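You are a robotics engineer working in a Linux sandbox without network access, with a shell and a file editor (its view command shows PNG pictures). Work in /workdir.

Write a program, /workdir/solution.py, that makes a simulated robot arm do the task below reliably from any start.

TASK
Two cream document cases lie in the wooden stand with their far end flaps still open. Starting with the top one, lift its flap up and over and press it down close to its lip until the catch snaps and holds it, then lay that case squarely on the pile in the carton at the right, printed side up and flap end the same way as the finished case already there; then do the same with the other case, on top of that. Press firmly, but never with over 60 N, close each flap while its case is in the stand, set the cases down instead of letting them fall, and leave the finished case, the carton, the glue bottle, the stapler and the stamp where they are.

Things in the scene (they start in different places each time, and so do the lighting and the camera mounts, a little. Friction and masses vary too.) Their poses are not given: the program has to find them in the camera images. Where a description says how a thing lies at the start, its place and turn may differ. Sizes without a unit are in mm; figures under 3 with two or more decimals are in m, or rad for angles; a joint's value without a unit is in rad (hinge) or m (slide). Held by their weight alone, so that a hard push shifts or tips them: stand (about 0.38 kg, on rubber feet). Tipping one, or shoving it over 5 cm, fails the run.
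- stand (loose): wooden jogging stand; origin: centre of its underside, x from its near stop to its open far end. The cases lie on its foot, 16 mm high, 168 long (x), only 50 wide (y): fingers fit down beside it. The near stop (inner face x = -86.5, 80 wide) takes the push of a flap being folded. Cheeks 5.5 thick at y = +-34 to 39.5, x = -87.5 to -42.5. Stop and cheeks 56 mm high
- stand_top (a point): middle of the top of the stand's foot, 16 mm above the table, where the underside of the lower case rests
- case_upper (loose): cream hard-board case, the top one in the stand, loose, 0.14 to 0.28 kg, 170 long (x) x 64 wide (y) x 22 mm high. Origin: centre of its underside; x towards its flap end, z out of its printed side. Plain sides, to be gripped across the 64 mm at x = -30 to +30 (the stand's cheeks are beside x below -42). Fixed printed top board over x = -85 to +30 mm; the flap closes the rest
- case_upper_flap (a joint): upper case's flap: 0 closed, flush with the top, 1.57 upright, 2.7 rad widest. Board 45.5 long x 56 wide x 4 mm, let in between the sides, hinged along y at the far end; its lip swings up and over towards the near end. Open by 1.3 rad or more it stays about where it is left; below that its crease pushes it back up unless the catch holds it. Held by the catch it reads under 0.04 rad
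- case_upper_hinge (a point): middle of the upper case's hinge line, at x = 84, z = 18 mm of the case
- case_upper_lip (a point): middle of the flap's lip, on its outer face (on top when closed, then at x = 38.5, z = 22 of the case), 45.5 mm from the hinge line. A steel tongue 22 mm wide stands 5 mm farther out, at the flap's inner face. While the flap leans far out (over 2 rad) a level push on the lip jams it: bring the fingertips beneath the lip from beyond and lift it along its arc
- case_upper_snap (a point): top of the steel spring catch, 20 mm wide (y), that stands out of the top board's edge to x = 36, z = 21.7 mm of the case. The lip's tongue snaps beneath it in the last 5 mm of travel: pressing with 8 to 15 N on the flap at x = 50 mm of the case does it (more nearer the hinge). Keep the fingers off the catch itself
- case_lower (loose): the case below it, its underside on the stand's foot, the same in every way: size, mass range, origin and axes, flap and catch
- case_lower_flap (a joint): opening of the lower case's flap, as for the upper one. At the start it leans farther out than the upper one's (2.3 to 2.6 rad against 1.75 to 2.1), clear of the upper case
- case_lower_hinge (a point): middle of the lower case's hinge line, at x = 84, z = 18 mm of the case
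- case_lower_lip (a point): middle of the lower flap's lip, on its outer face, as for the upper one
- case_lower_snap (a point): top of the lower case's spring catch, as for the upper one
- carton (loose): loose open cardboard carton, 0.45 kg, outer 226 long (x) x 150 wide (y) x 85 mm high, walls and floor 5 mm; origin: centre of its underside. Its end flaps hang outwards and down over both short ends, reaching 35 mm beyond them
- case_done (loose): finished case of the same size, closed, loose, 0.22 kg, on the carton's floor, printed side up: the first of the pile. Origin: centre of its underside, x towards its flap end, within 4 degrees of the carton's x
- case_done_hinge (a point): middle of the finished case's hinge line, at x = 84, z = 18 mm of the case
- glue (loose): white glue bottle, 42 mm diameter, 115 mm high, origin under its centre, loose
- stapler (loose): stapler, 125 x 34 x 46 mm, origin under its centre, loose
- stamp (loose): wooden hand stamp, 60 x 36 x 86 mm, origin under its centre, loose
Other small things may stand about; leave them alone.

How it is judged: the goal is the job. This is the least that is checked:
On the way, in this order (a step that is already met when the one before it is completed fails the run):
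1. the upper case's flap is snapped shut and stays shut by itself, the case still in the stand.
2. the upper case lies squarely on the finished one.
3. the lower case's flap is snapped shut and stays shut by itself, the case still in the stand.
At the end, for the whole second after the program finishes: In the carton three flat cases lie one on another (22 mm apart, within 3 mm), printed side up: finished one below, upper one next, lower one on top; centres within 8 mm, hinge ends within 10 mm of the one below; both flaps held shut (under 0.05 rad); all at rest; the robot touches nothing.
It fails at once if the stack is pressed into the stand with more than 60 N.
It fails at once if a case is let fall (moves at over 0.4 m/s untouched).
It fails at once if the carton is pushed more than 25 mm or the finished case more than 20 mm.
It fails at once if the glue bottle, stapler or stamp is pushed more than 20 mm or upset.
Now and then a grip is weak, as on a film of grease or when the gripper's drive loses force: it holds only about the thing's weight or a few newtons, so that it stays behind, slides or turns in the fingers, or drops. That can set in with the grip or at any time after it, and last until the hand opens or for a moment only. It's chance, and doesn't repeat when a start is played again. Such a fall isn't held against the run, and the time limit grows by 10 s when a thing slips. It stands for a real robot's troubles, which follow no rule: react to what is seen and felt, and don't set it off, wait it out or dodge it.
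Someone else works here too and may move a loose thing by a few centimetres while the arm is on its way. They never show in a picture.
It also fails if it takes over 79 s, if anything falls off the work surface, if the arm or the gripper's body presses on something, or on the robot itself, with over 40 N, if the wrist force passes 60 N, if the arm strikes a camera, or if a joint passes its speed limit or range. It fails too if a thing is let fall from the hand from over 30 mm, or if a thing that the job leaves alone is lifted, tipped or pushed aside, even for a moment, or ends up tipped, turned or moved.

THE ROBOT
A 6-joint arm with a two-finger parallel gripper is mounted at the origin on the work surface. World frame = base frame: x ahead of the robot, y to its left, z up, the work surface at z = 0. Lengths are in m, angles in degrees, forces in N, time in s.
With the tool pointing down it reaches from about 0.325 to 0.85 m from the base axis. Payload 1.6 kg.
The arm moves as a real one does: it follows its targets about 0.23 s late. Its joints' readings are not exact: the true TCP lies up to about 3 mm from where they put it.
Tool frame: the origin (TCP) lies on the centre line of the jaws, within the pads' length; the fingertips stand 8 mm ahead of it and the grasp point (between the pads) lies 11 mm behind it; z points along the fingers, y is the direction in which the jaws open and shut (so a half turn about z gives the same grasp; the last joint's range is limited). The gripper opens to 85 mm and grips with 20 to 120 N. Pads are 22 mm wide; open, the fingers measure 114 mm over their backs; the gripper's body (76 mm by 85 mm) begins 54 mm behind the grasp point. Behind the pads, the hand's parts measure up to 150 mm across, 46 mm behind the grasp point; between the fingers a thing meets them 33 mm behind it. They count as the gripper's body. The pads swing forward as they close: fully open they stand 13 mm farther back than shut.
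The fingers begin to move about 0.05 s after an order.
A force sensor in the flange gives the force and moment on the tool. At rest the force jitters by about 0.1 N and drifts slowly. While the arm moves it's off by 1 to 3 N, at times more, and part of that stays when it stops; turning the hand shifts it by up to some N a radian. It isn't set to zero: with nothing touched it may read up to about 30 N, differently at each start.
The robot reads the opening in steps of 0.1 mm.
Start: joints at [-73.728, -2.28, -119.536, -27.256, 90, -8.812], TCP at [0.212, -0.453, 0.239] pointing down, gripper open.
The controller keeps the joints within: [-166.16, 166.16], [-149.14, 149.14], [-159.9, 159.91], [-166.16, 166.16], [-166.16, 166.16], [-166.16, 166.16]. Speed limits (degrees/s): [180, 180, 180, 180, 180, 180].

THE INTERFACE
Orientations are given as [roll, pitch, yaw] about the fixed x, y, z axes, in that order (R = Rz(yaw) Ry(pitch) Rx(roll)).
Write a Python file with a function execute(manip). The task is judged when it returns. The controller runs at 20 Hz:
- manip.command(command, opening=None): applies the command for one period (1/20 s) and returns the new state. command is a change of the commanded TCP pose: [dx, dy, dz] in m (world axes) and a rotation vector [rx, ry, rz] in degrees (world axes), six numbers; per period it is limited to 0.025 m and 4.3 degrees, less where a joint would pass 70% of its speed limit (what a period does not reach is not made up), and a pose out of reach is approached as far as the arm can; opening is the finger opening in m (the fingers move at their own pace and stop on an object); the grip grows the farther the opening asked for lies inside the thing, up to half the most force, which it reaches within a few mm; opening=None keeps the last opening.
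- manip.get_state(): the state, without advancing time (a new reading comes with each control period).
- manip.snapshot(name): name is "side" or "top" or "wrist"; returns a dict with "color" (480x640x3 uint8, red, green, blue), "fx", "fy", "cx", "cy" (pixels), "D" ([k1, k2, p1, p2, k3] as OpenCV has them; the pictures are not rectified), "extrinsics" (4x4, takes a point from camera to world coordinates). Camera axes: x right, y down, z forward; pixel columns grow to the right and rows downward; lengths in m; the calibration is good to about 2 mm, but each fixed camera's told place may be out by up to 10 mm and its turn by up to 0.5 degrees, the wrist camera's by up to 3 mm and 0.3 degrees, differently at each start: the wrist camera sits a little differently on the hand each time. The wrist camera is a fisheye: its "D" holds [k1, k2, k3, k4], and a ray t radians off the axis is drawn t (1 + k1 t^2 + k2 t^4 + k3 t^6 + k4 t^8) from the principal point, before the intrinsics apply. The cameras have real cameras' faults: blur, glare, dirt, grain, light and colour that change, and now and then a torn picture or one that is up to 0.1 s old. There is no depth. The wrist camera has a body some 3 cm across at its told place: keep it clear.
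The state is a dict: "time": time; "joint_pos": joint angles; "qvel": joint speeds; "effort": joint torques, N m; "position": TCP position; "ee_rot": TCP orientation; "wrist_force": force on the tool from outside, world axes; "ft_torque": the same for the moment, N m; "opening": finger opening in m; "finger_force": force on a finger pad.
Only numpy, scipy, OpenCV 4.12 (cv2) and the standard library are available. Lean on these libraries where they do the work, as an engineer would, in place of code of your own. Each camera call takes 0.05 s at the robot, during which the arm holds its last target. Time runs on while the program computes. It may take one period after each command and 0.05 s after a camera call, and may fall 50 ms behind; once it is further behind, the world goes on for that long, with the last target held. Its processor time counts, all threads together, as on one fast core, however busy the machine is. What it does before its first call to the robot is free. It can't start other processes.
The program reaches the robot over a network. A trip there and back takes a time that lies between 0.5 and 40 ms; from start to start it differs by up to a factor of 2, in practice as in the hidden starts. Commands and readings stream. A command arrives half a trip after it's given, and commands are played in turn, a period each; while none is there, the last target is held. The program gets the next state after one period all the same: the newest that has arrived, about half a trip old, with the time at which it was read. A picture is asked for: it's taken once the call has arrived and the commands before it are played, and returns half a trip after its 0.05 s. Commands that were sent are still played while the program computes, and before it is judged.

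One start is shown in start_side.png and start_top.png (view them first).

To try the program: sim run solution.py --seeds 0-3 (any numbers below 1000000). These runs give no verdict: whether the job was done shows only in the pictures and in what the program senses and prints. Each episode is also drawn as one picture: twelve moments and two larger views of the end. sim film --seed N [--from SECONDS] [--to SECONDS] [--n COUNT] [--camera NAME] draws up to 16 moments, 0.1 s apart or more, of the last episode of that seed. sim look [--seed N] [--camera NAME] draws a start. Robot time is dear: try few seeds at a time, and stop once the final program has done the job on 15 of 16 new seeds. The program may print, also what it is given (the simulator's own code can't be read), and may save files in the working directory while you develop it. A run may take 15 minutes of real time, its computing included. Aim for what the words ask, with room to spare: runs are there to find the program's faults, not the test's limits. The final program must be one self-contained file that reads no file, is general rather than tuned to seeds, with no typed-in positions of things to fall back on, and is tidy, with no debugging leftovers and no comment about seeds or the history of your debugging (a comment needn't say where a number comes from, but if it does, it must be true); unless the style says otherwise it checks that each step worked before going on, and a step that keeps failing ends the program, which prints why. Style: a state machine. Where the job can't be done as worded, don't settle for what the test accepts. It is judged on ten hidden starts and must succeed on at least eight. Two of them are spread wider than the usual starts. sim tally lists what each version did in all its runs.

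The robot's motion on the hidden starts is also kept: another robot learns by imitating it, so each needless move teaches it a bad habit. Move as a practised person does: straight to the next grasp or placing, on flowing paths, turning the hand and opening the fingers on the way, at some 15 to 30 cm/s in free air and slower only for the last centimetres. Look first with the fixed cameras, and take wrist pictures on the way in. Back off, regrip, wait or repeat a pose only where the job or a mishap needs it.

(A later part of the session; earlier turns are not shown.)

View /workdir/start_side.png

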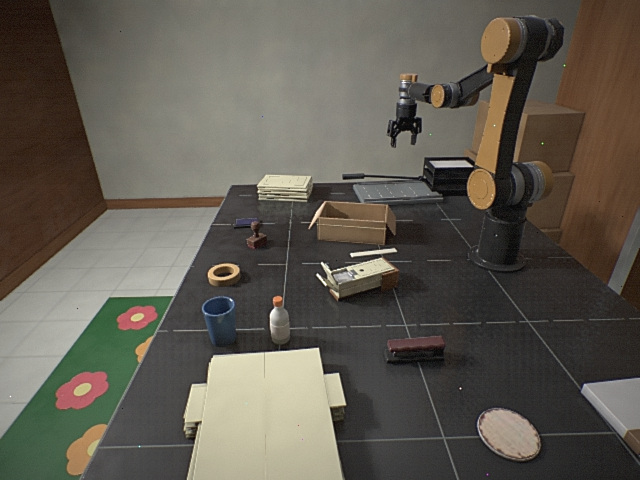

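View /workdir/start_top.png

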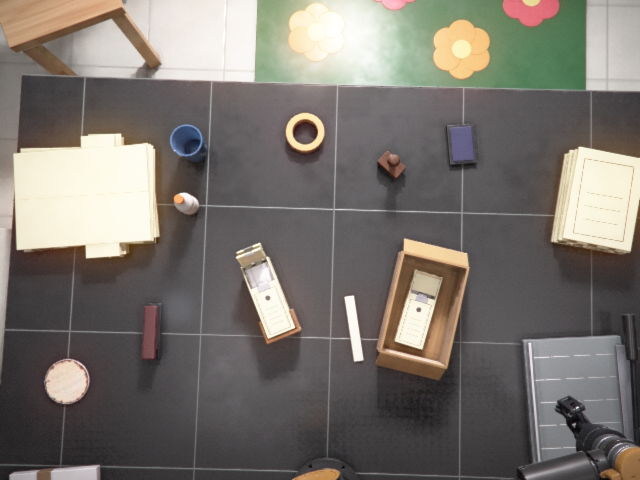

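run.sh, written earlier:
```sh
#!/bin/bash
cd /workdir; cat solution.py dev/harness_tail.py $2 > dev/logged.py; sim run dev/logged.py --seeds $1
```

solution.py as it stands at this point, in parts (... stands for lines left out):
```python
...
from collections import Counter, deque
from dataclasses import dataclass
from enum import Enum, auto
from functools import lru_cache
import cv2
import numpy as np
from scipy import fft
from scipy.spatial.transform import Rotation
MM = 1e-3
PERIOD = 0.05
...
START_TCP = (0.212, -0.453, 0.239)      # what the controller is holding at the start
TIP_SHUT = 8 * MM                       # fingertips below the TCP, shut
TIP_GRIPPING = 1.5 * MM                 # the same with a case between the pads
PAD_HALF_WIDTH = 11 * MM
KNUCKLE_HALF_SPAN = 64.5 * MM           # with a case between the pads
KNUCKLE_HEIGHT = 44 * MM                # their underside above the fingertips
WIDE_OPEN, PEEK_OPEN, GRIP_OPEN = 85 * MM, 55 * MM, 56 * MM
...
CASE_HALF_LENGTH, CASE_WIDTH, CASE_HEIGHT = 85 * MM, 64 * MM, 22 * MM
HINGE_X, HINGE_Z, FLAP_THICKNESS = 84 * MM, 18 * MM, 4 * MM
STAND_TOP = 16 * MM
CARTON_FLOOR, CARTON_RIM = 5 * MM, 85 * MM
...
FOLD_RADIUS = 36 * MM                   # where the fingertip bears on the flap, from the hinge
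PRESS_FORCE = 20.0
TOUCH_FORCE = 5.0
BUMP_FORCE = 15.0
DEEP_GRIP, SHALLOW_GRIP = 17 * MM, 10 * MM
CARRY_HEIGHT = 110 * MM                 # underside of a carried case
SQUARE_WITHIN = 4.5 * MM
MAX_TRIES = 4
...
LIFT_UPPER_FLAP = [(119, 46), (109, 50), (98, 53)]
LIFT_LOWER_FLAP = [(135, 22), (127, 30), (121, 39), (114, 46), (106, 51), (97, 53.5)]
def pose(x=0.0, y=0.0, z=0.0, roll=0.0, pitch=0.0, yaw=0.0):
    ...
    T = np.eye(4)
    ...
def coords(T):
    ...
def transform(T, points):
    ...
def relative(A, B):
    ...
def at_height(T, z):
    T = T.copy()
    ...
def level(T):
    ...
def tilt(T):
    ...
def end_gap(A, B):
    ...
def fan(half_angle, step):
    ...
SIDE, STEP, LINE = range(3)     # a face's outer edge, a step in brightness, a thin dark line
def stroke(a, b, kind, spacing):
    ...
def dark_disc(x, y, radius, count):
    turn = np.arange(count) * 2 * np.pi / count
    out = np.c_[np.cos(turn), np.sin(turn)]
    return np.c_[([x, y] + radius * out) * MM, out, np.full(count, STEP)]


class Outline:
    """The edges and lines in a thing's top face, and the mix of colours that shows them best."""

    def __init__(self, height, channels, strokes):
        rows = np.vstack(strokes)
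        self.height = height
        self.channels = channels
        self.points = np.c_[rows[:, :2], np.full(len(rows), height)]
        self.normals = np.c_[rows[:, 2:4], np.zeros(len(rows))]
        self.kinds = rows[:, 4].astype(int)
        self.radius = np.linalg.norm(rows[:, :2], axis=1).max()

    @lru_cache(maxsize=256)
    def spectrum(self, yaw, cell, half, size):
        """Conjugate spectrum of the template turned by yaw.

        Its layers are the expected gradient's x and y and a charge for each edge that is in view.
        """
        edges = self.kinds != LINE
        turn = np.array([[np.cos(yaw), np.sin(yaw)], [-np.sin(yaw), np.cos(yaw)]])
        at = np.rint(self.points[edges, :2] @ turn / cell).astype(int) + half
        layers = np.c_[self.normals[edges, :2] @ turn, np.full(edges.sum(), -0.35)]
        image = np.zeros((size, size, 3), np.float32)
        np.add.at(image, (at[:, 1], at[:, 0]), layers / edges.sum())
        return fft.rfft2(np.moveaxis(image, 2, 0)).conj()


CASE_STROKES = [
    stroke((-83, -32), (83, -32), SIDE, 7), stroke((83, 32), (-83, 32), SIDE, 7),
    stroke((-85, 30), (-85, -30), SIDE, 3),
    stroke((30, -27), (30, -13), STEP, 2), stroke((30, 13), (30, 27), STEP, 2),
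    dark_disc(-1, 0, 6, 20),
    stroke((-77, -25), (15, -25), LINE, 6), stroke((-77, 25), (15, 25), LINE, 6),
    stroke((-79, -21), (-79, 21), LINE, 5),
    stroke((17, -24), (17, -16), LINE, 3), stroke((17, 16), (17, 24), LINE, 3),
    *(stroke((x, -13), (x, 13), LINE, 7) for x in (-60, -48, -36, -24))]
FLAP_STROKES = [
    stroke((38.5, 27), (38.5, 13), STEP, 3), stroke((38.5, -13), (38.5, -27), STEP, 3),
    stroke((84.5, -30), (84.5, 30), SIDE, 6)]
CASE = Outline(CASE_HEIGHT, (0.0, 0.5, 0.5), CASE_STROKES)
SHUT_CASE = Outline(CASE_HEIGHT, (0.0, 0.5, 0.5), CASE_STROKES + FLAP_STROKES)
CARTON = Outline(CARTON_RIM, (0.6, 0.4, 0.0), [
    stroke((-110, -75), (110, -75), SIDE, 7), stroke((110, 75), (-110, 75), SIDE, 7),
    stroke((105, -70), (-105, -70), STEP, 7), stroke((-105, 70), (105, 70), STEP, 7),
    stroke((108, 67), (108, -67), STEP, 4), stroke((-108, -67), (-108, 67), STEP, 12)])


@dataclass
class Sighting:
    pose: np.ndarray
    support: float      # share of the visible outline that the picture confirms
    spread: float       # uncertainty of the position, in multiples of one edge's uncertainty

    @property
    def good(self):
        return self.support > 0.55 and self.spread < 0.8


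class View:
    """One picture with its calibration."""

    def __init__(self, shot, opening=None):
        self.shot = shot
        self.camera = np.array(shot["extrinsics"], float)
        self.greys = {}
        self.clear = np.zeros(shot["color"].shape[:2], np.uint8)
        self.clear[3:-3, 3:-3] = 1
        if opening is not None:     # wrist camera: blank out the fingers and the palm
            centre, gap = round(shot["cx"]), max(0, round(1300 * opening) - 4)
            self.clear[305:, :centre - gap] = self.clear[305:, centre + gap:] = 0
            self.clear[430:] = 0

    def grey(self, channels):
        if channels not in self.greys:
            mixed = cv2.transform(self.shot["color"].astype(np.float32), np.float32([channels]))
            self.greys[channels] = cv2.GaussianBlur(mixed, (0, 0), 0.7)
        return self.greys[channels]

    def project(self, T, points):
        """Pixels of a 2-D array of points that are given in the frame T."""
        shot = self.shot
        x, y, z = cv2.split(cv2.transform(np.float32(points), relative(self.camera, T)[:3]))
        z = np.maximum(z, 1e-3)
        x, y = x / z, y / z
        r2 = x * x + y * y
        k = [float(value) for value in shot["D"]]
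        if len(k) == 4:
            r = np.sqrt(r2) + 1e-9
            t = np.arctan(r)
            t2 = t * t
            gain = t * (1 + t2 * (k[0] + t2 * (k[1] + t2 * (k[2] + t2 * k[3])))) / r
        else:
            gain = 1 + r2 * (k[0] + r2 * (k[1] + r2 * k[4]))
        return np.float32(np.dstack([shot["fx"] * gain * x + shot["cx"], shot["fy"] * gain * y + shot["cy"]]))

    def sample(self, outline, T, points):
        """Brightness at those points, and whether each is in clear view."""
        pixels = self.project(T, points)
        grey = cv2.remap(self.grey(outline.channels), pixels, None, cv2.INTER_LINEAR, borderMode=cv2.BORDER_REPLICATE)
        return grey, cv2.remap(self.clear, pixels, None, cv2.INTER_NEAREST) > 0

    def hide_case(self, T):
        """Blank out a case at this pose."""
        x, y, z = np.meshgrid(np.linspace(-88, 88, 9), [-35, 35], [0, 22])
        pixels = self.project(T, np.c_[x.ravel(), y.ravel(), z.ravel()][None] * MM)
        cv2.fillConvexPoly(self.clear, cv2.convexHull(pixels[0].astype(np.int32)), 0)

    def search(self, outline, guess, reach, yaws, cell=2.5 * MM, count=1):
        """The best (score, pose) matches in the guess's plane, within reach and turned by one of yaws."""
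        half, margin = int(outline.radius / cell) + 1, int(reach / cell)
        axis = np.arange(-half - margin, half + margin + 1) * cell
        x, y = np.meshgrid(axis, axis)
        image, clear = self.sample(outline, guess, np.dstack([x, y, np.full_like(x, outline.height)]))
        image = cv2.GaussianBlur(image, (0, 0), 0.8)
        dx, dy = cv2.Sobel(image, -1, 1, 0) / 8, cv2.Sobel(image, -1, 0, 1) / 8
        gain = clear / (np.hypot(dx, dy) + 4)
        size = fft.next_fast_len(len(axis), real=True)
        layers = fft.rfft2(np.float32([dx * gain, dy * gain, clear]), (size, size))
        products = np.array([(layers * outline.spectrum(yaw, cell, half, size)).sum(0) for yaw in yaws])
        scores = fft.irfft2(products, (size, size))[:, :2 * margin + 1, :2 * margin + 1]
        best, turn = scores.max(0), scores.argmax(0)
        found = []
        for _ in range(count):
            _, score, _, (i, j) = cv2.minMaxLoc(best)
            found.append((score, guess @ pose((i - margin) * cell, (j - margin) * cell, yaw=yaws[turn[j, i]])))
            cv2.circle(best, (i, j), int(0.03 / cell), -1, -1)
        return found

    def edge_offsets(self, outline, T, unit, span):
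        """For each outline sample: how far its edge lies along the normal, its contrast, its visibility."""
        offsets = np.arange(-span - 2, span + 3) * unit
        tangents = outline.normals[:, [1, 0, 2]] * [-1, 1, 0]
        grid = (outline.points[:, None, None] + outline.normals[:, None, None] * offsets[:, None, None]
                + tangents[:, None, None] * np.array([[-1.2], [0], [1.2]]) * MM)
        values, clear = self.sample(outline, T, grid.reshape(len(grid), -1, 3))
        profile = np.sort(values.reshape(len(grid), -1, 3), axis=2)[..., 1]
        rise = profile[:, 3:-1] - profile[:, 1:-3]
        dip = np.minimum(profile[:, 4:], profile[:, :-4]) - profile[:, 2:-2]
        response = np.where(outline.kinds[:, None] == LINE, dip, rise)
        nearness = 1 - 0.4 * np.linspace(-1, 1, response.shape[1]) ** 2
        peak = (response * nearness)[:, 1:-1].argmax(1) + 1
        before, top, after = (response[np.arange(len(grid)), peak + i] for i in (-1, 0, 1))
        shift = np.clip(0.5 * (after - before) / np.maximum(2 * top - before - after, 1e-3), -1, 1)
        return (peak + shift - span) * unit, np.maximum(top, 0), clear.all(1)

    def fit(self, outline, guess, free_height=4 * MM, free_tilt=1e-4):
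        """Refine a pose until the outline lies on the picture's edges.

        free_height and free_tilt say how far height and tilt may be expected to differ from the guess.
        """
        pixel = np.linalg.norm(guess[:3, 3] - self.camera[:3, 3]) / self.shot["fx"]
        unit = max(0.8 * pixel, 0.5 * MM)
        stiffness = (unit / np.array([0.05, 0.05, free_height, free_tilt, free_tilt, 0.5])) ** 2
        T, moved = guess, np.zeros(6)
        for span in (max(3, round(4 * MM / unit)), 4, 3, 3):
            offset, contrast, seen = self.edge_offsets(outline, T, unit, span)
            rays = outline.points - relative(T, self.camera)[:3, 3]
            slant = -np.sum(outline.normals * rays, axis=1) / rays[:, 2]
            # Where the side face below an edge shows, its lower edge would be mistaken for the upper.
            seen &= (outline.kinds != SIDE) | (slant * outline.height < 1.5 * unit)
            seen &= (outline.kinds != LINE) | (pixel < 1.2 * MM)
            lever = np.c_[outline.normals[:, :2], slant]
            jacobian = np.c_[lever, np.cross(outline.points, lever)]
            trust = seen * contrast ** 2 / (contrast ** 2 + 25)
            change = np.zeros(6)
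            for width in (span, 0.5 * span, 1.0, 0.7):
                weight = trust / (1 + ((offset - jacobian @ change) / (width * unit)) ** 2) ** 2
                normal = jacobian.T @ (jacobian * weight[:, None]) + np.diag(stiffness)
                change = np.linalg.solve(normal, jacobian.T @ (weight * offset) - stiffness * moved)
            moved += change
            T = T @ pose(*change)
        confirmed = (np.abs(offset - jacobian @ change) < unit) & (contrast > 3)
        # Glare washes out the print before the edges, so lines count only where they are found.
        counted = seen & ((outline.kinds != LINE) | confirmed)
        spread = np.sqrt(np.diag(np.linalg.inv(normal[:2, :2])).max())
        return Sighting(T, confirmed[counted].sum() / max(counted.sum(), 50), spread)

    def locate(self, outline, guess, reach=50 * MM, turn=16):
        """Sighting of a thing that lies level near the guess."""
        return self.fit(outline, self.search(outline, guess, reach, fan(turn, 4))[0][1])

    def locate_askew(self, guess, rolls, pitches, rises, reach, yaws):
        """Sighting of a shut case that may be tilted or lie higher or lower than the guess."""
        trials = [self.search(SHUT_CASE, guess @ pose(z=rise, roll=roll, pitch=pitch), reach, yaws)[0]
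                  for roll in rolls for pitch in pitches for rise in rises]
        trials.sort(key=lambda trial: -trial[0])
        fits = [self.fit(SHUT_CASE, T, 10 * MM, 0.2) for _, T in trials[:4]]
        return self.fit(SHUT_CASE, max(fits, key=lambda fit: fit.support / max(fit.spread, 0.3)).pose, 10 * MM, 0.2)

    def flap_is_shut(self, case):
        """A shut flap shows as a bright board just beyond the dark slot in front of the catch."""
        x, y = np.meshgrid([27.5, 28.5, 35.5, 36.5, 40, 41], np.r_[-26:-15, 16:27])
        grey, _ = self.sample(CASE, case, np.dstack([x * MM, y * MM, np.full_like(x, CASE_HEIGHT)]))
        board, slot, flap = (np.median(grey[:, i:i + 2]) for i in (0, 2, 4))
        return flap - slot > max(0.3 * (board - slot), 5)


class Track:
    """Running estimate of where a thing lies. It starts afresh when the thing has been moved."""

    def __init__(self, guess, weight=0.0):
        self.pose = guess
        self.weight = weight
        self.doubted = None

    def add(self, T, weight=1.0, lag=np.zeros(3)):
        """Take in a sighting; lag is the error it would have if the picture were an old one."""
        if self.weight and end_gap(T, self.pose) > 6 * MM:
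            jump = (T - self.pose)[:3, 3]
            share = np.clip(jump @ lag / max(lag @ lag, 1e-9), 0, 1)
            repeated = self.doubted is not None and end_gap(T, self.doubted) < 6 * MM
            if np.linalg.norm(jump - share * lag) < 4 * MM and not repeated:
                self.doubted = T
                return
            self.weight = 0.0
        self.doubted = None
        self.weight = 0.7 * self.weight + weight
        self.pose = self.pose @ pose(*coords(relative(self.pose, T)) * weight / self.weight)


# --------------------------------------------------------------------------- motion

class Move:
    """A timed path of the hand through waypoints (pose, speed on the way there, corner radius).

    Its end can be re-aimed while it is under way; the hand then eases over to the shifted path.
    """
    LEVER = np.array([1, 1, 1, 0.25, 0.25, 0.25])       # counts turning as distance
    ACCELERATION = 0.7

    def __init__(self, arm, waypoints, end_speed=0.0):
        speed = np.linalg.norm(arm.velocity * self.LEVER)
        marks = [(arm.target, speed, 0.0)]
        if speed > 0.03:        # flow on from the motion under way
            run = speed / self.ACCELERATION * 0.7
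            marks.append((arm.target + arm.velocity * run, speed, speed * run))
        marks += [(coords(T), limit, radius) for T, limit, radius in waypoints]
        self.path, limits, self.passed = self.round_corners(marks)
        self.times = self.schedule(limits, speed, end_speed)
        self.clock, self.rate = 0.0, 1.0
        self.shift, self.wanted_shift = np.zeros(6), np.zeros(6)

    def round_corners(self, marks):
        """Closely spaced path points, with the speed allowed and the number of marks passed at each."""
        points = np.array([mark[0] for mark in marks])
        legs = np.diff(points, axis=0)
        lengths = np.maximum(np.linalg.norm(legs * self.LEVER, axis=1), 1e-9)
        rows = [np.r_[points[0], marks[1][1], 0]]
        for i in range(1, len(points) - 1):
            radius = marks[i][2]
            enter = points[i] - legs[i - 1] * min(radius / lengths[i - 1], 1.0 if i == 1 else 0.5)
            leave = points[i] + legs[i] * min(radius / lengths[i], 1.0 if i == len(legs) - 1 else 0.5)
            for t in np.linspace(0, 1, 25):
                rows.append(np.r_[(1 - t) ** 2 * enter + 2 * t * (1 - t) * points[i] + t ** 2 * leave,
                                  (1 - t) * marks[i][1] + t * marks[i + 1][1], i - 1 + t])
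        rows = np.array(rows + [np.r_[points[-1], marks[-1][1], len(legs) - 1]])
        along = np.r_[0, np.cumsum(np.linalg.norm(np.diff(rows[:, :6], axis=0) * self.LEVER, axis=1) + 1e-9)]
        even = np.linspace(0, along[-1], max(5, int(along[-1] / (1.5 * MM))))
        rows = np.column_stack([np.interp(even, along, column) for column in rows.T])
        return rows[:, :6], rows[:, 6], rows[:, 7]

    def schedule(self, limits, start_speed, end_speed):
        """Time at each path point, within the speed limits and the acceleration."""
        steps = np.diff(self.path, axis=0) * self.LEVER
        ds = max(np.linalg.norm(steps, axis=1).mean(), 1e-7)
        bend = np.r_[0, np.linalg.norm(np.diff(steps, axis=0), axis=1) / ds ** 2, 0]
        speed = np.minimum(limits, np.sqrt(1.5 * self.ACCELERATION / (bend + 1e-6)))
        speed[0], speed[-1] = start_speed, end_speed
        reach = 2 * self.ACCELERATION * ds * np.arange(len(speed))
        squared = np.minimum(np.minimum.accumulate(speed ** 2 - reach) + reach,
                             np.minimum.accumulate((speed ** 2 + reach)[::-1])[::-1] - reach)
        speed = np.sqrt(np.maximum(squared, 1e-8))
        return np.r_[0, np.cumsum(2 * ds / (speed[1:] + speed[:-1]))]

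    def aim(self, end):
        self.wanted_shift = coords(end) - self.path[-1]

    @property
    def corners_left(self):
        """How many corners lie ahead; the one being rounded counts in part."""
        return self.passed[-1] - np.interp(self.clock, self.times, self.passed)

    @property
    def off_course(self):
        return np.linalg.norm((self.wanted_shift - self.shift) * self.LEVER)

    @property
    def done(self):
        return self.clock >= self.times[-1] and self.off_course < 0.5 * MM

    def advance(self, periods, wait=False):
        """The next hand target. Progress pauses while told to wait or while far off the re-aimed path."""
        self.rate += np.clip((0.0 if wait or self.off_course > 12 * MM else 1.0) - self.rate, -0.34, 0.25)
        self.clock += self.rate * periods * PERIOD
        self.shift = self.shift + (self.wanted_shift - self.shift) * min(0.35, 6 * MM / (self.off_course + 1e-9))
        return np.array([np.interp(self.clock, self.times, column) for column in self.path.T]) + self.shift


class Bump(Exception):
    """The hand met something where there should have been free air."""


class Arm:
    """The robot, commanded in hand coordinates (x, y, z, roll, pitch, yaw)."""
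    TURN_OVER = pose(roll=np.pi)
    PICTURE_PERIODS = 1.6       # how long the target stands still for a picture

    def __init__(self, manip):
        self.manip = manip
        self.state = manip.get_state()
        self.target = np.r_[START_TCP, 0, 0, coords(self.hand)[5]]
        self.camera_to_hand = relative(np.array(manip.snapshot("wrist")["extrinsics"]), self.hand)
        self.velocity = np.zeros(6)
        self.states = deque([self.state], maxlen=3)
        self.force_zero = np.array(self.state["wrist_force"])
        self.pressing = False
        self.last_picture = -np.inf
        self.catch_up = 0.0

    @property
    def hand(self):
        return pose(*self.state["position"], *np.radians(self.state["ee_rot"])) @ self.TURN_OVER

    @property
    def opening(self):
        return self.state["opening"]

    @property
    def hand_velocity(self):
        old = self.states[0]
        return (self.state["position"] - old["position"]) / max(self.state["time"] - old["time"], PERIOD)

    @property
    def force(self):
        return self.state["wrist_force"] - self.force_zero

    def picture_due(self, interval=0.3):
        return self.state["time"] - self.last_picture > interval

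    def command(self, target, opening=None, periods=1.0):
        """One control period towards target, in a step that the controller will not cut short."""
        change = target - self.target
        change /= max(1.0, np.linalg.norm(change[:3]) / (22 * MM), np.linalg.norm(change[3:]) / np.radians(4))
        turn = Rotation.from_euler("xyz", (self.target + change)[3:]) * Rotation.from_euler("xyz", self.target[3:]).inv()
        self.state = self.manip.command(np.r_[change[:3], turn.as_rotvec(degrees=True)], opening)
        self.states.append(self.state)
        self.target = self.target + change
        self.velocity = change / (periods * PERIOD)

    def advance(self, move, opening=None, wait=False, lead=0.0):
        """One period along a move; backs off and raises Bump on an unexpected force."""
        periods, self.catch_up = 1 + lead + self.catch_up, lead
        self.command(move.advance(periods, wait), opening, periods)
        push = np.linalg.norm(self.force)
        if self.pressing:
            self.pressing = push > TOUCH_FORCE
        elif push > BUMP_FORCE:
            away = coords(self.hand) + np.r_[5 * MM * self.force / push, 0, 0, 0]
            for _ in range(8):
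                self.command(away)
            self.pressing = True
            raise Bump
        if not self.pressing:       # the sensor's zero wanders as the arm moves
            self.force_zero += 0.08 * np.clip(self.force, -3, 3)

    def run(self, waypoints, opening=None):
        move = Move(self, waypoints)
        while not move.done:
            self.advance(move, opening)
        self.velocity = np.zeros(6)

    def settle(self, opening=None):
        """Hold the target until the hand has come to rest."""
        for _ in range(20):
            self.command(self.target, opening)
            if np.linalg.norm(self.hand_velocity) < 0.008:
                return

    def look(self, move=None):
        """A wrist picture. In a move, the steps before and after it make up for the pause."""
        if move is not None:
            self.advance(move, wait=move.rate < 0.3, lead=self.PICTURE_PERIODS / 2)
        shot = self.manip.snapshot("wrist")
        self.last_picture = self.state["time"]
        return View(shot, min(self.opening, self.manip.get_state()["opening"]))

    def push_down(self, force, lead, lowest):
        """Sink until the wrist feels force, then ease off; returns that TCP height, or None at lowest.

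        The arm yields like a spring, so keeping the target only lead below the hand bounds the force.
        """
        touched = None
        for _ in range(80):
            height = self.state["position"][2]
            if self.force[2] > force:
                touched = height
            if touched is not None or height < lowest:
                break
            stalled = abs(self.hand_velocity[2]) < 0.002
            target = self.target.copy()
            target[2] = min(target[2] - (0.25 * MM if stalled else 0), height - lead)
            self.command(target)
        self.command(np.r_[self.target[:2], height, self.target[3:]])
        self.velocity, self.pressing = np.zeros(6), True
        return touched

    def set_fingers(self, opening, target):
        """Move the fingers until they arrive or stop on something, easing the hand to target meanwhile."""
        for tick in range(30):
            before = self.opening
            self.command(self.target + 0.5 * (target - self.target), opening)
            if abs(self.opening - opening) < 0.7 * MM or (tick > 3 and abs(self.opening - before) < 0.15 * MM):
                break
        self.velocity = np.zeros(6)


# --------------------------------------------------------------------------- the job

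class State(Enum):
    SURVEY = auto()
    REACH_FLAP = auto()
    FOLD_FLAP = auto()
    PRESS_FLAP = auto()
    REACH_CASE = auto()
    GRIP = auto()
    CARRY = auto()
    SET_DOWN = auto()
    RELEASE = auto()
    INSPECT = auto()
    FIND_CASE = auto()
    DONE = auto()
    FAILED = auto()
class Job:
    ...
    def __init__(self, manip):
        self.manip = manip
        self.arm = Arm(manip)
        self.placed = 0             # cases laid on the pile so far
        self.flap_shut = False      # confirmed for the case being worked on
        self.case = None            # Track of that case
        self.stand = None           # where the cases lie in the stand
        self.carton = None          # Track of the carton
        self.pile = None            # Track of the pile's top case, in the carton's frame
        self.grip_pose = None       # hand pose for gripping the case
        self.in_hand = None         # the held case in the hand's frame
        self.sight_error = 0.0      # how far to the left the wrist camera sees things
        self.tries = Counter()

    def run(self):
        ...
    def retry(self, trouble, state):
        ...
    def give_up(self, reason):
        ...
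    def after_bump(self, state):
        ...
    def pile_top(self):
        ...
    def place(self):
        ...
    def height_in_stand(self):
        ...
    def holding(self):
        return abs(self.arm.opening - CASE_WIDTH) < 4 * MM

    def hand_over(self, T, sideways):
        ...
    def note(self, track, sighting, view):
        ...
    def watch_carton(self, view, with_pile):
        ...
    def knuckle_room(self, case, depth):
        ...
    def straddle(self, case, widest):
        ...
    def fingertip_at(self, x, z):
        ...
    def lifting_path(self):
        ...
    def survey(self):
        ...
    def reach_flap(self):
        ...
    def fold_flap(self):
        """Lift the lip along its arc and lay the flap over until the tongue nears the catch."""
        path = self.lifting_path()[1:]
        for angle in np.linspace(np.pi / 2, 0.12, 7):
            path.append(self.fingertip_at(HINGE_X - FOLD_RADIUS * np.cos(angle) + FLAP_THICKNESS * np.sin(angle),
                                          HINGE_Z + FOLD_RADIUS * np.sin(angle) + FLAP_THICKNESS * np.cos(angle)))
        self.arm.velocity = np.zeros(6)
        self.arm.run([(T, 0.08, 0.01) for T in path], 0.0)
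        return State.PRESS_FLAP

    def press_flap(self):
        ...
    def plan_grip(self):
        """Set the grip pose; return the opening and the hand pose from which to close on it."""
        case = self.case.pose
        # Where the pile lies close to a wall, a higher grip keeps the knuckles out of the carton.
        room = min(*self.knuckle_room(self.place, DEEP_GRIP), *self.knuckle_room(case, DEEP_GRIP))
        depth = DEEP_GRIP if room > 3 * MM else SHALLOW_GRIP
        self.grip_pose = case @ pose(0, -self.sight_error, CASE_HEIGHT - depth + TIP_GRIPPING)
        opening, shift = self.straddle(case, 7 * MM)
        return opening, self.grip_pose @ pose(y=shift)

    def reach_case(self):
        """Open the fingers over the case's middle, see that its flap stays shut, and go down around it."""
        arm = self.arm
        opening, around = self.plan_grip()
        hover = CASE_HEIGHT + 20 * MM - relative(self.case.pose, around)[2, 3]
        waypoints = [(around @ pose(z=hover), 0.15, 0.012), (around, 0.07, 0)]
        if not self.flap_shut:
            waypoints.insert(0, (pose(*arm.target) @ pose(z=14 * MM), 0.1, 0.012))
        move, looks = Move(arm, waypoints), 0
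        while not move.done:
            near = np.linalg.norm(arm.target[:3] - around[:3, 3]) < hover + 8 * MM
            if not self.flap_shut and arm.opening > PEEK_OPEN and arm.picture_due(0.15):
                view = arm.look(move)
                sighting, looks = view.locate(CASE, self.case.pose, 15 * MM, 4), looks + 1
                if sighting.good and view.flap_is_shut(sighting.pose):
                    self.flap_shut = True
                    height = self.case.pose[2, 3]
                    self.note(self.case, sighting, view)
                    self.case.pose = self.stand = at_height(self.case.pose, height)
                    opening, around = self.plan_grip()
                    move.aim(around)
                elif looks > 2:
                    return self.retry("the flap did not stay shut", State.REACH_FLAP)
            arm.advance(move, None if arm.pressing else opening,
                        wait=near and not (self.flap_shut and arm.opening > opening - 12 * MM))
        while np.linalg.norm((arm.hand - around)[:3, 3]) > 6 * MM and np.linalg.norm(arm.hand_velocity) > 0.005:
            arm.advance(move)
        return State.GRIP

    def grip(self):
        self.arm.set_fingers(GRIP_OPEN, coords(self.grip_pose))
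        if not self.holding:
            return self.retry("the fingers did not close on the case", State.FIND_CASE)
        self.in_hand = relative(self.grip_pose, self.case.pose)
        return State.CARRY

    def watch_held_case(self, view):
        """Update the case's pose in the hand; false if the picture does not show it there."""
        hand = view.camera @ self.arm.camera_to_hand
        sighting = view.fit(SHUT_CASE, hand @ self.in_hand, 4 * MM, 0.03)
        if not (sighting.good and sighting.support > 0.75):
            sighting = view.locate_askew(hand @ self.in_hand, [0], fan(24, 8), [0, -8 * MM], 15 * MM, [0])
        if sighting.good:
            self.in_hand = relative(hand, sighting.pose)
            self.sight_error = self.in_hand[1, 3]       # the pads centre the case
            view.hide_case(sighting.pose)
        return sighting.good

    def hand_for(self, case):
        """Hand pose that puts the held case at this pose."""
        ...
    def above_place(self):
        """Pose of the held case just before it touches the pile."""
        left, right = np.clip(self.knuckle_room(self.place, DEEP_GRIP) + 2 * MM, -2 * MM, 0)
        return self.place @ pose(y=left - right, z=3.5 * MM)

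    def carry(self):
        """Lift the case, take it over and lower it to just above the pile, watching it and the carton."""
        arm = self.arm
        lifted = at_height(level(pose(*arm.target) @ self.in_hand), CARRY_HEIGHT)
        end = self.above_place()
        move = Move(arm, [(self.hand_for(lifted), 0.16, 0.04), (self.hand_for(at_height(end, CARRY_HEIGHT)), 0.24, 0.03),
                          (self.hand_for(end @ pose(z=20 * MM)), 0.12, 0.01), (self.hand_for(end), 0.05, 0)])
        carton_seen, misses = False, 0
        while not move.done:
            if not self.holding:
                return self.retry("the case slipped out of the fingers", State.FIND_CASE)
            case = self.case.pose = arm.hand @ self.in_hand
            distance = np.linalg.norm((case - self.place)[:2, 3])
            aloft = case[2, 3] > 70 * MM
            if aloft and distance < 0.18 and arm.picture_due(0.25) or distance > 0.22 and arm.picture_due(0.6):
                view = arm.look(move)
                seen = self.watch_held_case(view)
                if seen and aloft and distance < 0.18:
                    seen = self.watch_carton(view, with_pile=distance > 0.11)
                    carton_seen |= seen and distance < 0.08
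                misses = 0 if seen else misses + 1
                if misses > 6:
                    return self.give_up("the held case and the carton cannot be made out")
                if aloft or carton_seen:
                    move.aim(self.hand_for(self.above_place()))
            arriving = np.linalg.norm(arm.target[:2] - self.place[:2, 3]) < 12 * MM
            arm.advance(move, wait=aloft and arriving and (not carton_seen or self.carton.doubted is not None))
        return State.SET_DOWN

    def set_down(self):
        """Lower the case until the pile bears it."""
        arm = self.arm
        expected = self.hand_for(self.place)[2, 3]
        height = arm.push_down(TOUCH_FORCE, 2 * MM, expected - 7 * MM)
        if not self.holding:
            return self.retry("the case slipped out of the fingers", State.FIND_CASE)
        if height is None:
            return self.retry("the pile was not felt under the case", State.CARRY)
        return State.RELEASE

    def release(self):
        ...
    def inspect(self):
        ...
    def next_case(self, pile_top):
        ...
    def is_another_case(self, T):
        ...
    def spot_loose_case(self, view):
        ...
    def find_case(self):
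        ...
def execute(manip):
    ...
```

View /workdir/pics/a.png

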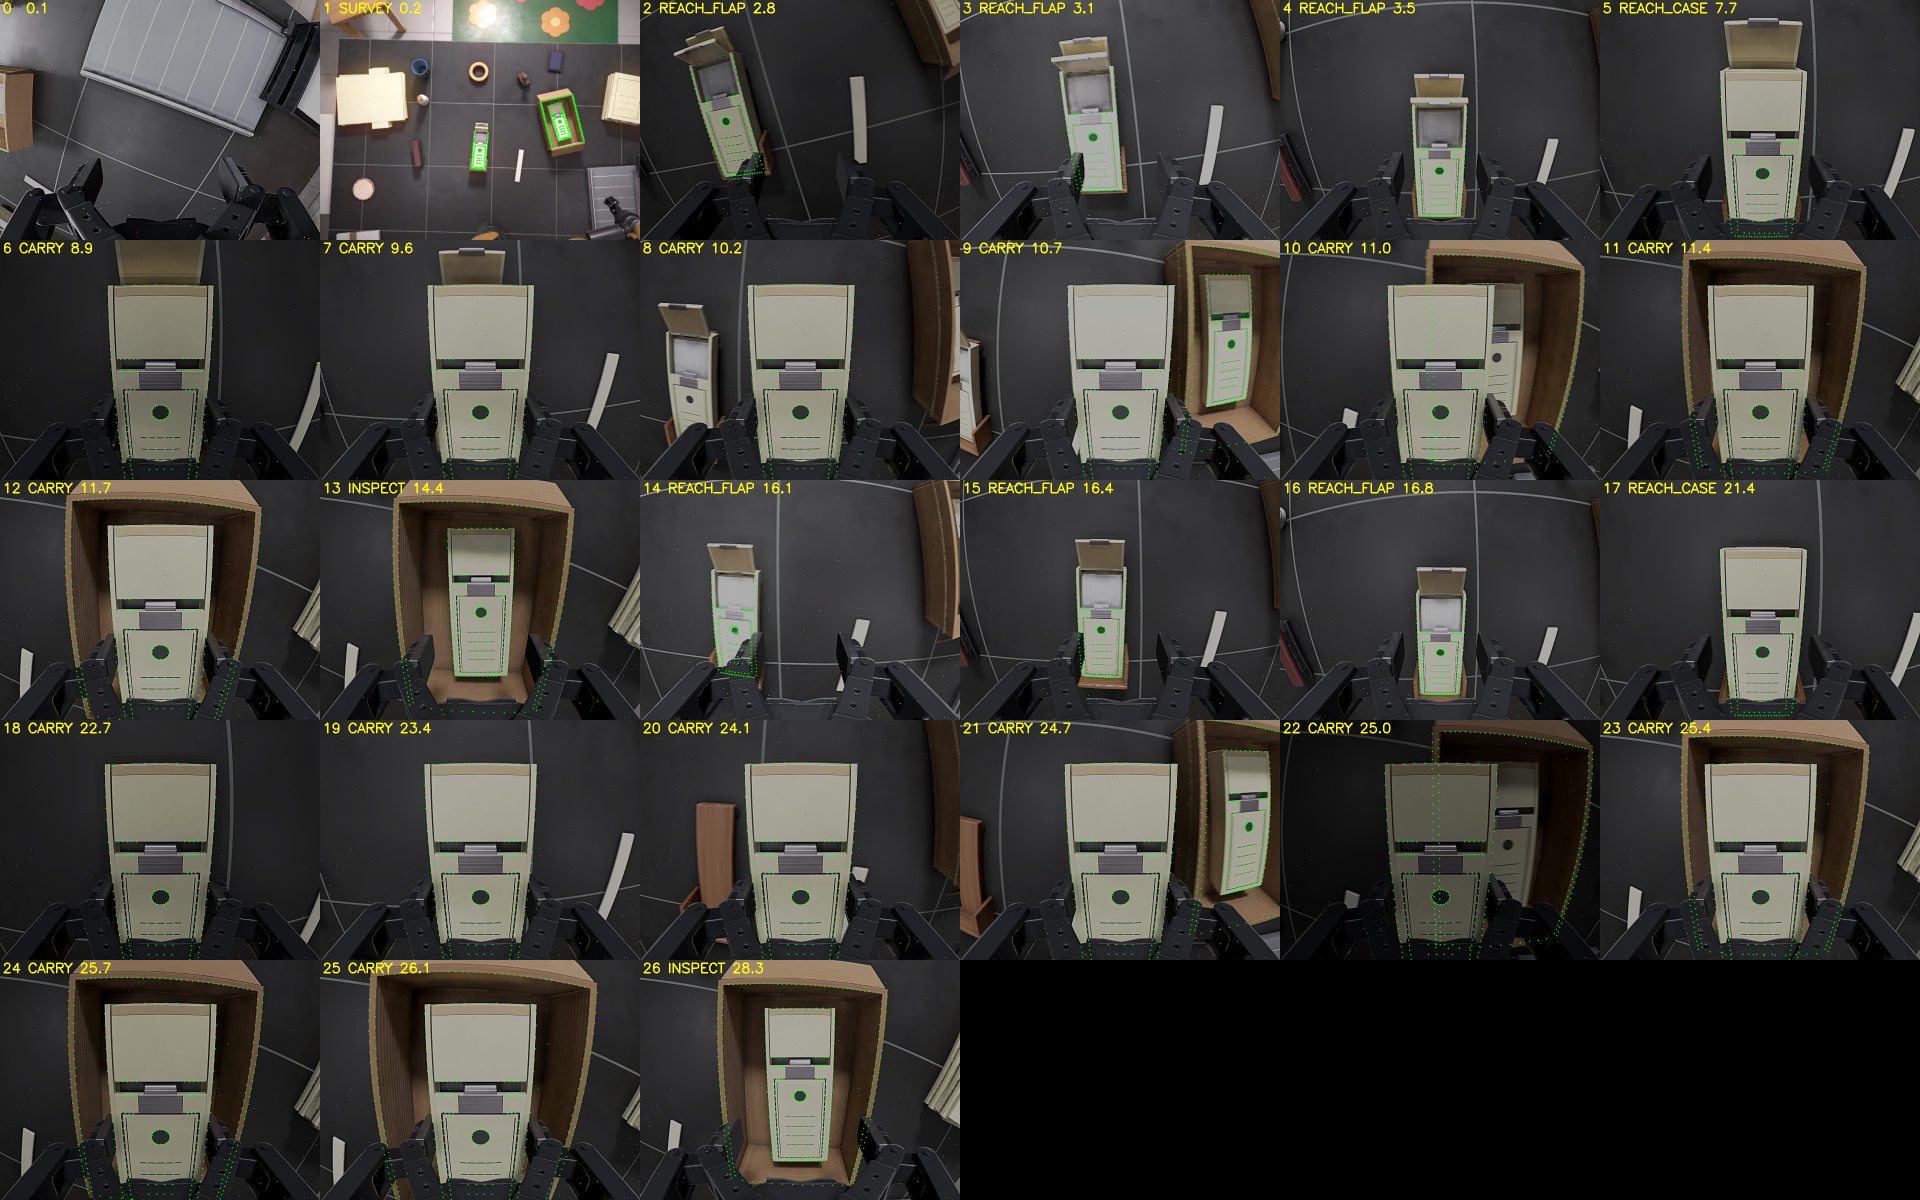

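```bash
cd /workdir; cat > dev/ed.py <<'E'
s=open('/workdir/solution.py').read()
def rep(a,b):
    global s
    assert s.count(a)==1,(s.count(a),a)
    s=s.replace(a,b)
def between(a,b,new):
    global s
    i=s.index(a);j=s.index(b,i);s=s[:i]+new+s[j:]
def save(): open('/workdir/solution.py','w').write(s)
E
python3 - <<'E'
import sys;sys.path.insert(0,'dev')
from ed import *
rep("""        self.sight_error = 0.0      # how far to the left the wrist camera sees things
""","""        self.calibrated = False     # whether the wrist camera's mounting has been checked
""")
rep("case @ pose(0, -self.sight_error, CASE_HEIGHT - depth + TIP_GRIPPING)","case @ pose(z=CASE_HEIGHT - depth + TIP_GRIPPING)")
rep("""            self.sight_error = self.in_hand[1, 3]       # the pads centre the case
""","")
rep("""        self.camera_to_hand = relative(np.array(manip.snapshot("wrist")["extrinsics"]), self.hand)
""","""        self.told_mount = relative(self.hand, manip.snapshot("wrist")["extrinsics"])
        self.mount = self.told_mount        # the wrist camera in the hand's frame
""")
rep("hand = view.camera @ self.arm.camera_to_hand","hand = view.camera @ np.linalg.inv(self.arm.mount)")
rep("""        return View(shot, min(""","""        shot = dict(shot, extrinsics=shot["extrinsics"] @ relative(self.told_mount, self.mount))
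        return View(shot, min(""")
rep("return abs(self.arm.opening - CASE_WIDTH) < 4 * MM","return -5 * MM < self.arm.opening - CASE_WIDTH < 3 * MM")
between("    def grip(self):","    def watch_held_case",'''    def grip(self):
        """Close on the case and see how it sits between the pads."""
        arm = self.arm
        arm.set_fingers(GRIP_OPEN, coords(self.grip_pose))
        if not self.holding:
            return self.retry("the fingers did not close on the case", State.FIND_CASE)
        self.in_hand = expected = relative(arm.hand, self.case.pose)
        if self.watch_held_case(arm.look()) and not self.calibrated:
            # The pads centre the case and the press has told its height: the rest is the camera's error.
            error = np.clip([0, self.in_hand[1, 3], (self.in_hand - expected)[2, 3]], -4 * MM, 4 * MM)
            arm.mount, self.in_hand = pose(*-error) @ arm.mount, pose(*-error) @ self.in_hand
            self.carton = Track(self.carton.pose)
        self.calibrated = True
        return State.CARRY

''')
rep("waypoints = [(around @ pose(z=hover), 0.15, 0.012), (around, 0.07, 0)]","waypoints = [(around @ pose(z=hover), 0.15 if self.flap_shut else 0.08, 0.012), (around, 0.08, 0)]")
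rep("pose(z=14 * MM), 0.1, 0.012))","pose(z=14 * MM), 0.08, 0.012))")
rep("< hover + 8 * MM","< hover + 3 * MM")
rep("carton_seen |= seen and distance < 0.08","carton_seen |= seen and distance < 0.11")
rep("z=3.5 * MM)","z=2.5 * MM)")
rep("arm.push_down(TOUCH_FORCE, 2 * MM,","arm.push_down(TOUCH_FORCE, 2.5 * MM,")
save()
E
cat >> dev/harness_tail.py <<'E'
        _summary(job)
_add=Track.add
def _add2(self,T,*a,**k):
    if end_gap(T,self.pose)>(0.006 if self.weight else 0.022): print('  jump t=%.1f %s w=%.1f'%(_LOG['pics'][-1]['state']['time'],_LOG['pics'][-1]['st'],self.weight),_f(relative(self.pose,T)))
    return _add(self,T,*a,**k)
Track.add=_add2
_padd=Job.next_case
def _nc(self,top):
    print('  placed: vs pile',_f(relative(self.pile.pose,top)),'| pile in carton',_f(self.pile.pose),'| carton',_f(self.carton.pose));return _padd(self,top)
Job.next_case=_nc
def _summary(job):
    S=_LOG['steps'];out=[];i=0
    while i<len(S):
        j=i
        while j<len(S) and S[j][0]==S[i][0]: j+=1
        F=np.array([s[3]['wrist_force'] for s in S[i:j]])
        if S[i][0]=='FOLD_FLAP': f0=F[0]
        if S[i][0] in('FOLD_FLAP','PRESS_FLAP'): out.append('%s %.0f'%(S[i][0][:4],np.linalg.norm(F-f0,axis=1).max()))
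        if S[i][0]=='CARRY':
            f0=np.median(F[len(F)//2:],axis=0);ff=[s[3]['finger_force'] for s in S[i:j]]
            out.append('carry-end %.0f ff %.0f'%(np.linalg.norm(F[-15:]-f0,axis=1).max(),min(ff)))
        if S[i][0] in('SET_DOWN','RELEASE','INSPECT') and 'f0' in dir(): out.append('%s %.0f/%.0f'%(S[i][0][:3],np.linalg.norm((F-f0)[:,:2],axis=1).max(),(F-f0)[:,2].max()))
        i=j
    print('  '+', '.join(out),'| mount',np.round((job.arm.mount-job.arm.told_mount)[:3,3]*1e3,1),'| bad fits',sum(not(su>.55 and sp<.8) for _,_,_,su,sp in _LOG['ev']),'/',len(_LOG['ev']))
E
dev/run.sh 45,6,11,68
```

```text
seed 45: ran (29.12 s, 0.17 s of it while the program computed)
  peaks (forces smoothed over 0.04 s; joint_speed as a share of its limit): {'wrist_N': 23.62, 'joint_speed': 0.22}
  printed:
      placed: vs pile 0.5 2.1 18.1 0.0 -0.0 -0.2 | pile in carton -1.7 -8.3 8.4 -0.0 0.0 -2.4 | carton 501.9 -207.7 0.9 -0.0 0.0 8.5
      placed: vs pile 0.3 0.0 22.8 0.0 -0.0 -0.0 | pile in carton -1.2 -6.3 26.5 0.0 -0.0 -2.7 | carton 502.4 -207.6 -1.2 -0.0 0.0 8.5
    Done: both cases are shut and lie squarely on the pile.
    SURVEY@0.0 REACH_FLAP@0.0 FOLD_FLAP@4.4 PRESS_FLAP@5.6 REACH_CASE@7.5 GRIP@9.0 CARRY@9.3 SET_DOWN@12.1 RELEASE@13.2 INSPECT@13.4 REACH_FLAP@14.2 FOLD_FLAP@17.1 PRESS_FLAP@18.7 REACH_CASE@20.4 GRIP@22.0 CARRY@22.3 SET_DOWN@25.4 RELEASE@26.6 INSPECT@26.8
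    log 221857753
      FOLD 3, PRES 24, carry-end 2 ff 67, SET 2/11, REL 3/12, INS 1/2, FOLD 3, PRES 23, carry-end 1 ff 69, SET 2/10, REL 2/12, INS 2/3 | mount [ 0.  -1.  -0.5] | bad fits 3 / 46
seed 6: stopped at 79.00 s: out of time (79.0 s, 0.1 s of it while the program computed)
  peaks (forces smoothed over 0.04 s; joint_speed as a share of its limit): {'wrist_N': 2.41, 'joint_speed': 0.18}
  printed:
    SURVEY@0.0 REACH_FLAP@0.0
    log 221857751
       | mount [0. 0. 0.] | bad fits 2 / 10
seed 11: ran (32.99 s, 0.23 s of it while the program computed)
  peaks (forces smoothed over 0.04 s; joint_speed as a share of its limit): {'wrist_N': 23.79, 'joint_speed': 0.21}
  printed:
      jump t=1.9 REACH_FLAP w=0.0 22.4 7.4 -1.9 0.0 -0.0 -0.1
      jump t=1.9 REACH_FLAP w=0.1 -17.5 0.6 4.0 -0.0 0.0 0.2
    9.5 s: the case slipped out of the fingers; trying again
      jump t=14.5 CARRY w=0.7 8.4 -2.0 -4.8 0.0 0.0 -0.0
      placed: vs pile 0.0 0.0 23.3 0.0 0.0 -0.0 | pile in carton 7.8 -0.1 4.2 -0.0 0.0 -1.8 | carton 486.9 -313.7 -1.8 -0.0 -0.0 -9.1
      jump t=19.9 REACH_FLAP w=0.1 0.7 -9.3 -1.5 0.0 -0.0 0.5
      placed: vs pile 0.4 0.1 22.1 0.0 -0.0 -0.0 | pile in carton 7.9 -0.2 27.3 0.0 0.0 -1.7 | carton 486.9 -313.7 -1.8 -0.0 -0.0 -9.1
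    Done: both cases are shut and lie squarely on the pile.
    SURVEY@0.0 REACH_FLAP@0.0 FOLD_FLAP@4.1 PRESS_FLAP@5.3 REACH_CASE@7.1 GRIP@8.6 CARRY@8.9 FIND_CASE@9.5 REACH_CASE@10.7 GRIP@12.1 CARRY@12.4 SET_DOWN@15.7 RELEASE@16.8 INSPECT@17.0 REACH_FLAP@17.8 FOLD_FLAP@21.1 PRESS_FLAP@22.7 REACH_CASE@24.3 GRIP@25.8 CARRY@26.1 SET_DOWN@29.3 RELEASE@30.5 INSPECT@30.7
    log 221857885
      FOLD 4, PRES 24, carry-end 10 ff 0, carry-end 3 ff 68, SET 2/8, REL 1/10, INS 2/2, FOLD 2, PRES 22, carry-end 8 ff 68, SET 1/10, REL 1/11, INS 2/2 | mount [ 0.   0.1 -0.6] | bad fits 0 / 48
seed 68: ran (33.1 s, 0.15 s of it while the program computed)
  peaks (forces smoothed over 0.04 s; joint_speed as a share of its limit): {'wrist_N': 24.24, 'joint_speed': 0.21}
  printed:
      placed: vs pile -0.2 -1.3 21.7 -0.0 0.0 -0.3 | pile in carton 3.7 8.7 5.0 0.0 0.0 -2.9 | carton 533.1 -313.6 -1.5 0.0 -0.0 15.2
      placed: vs pile 0.7 0.5 23.2 0.0 -0.0 -0.1 | pile in carton 3.5 7.3 26.7 -0.0 0.0 -3.2 | carton 533.0 -313.6 -1.5 0.0 -0.0 15.3
    Done: both cases are shut and lie squarely on the pile.
    SURVEY@0.0 REACH_FLAP@0.0 FOLD_FLAP@5.1 PRESS_FLAP@6.3 REACH_CASE@8.2 GRIP@9.7 CARRY@10.0 SET_DOWN@14.1 RELEASE@15.2 INSPECT@15.4 REACH_FLAP@16.2 FOLD_FLAP@20.3 PRESS_FLAP@21.8 REACH_CASE@23.5 GRIP@25.1 CARRY@25.4 SET_DOWN@29.4 RELEASE@30.6 INSPECT@30.8
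    log 221855380
      FOLD 4, PRES 24, carry-end 2 ff 67, SET 2/9, REL 2/11, INS 2/2, FOLD 3, PRES 23, carry-end 8 ff 69, SET 2/9, REL 2/11, INS 1/3 | mount [ 0.  -1.  -2.4] | bad fits 2 / 43
seed 6 drawn, picture: /workdir/pics/film_10_6.png
seed 11 drawn, picture: /workdir/pics/film_10_11.png
seed 45 drawn, picture: /workdir/pics/film_10_45.png
seed 68 drawn, picture: /workdir/pics/film_10_68.png
4 run
```

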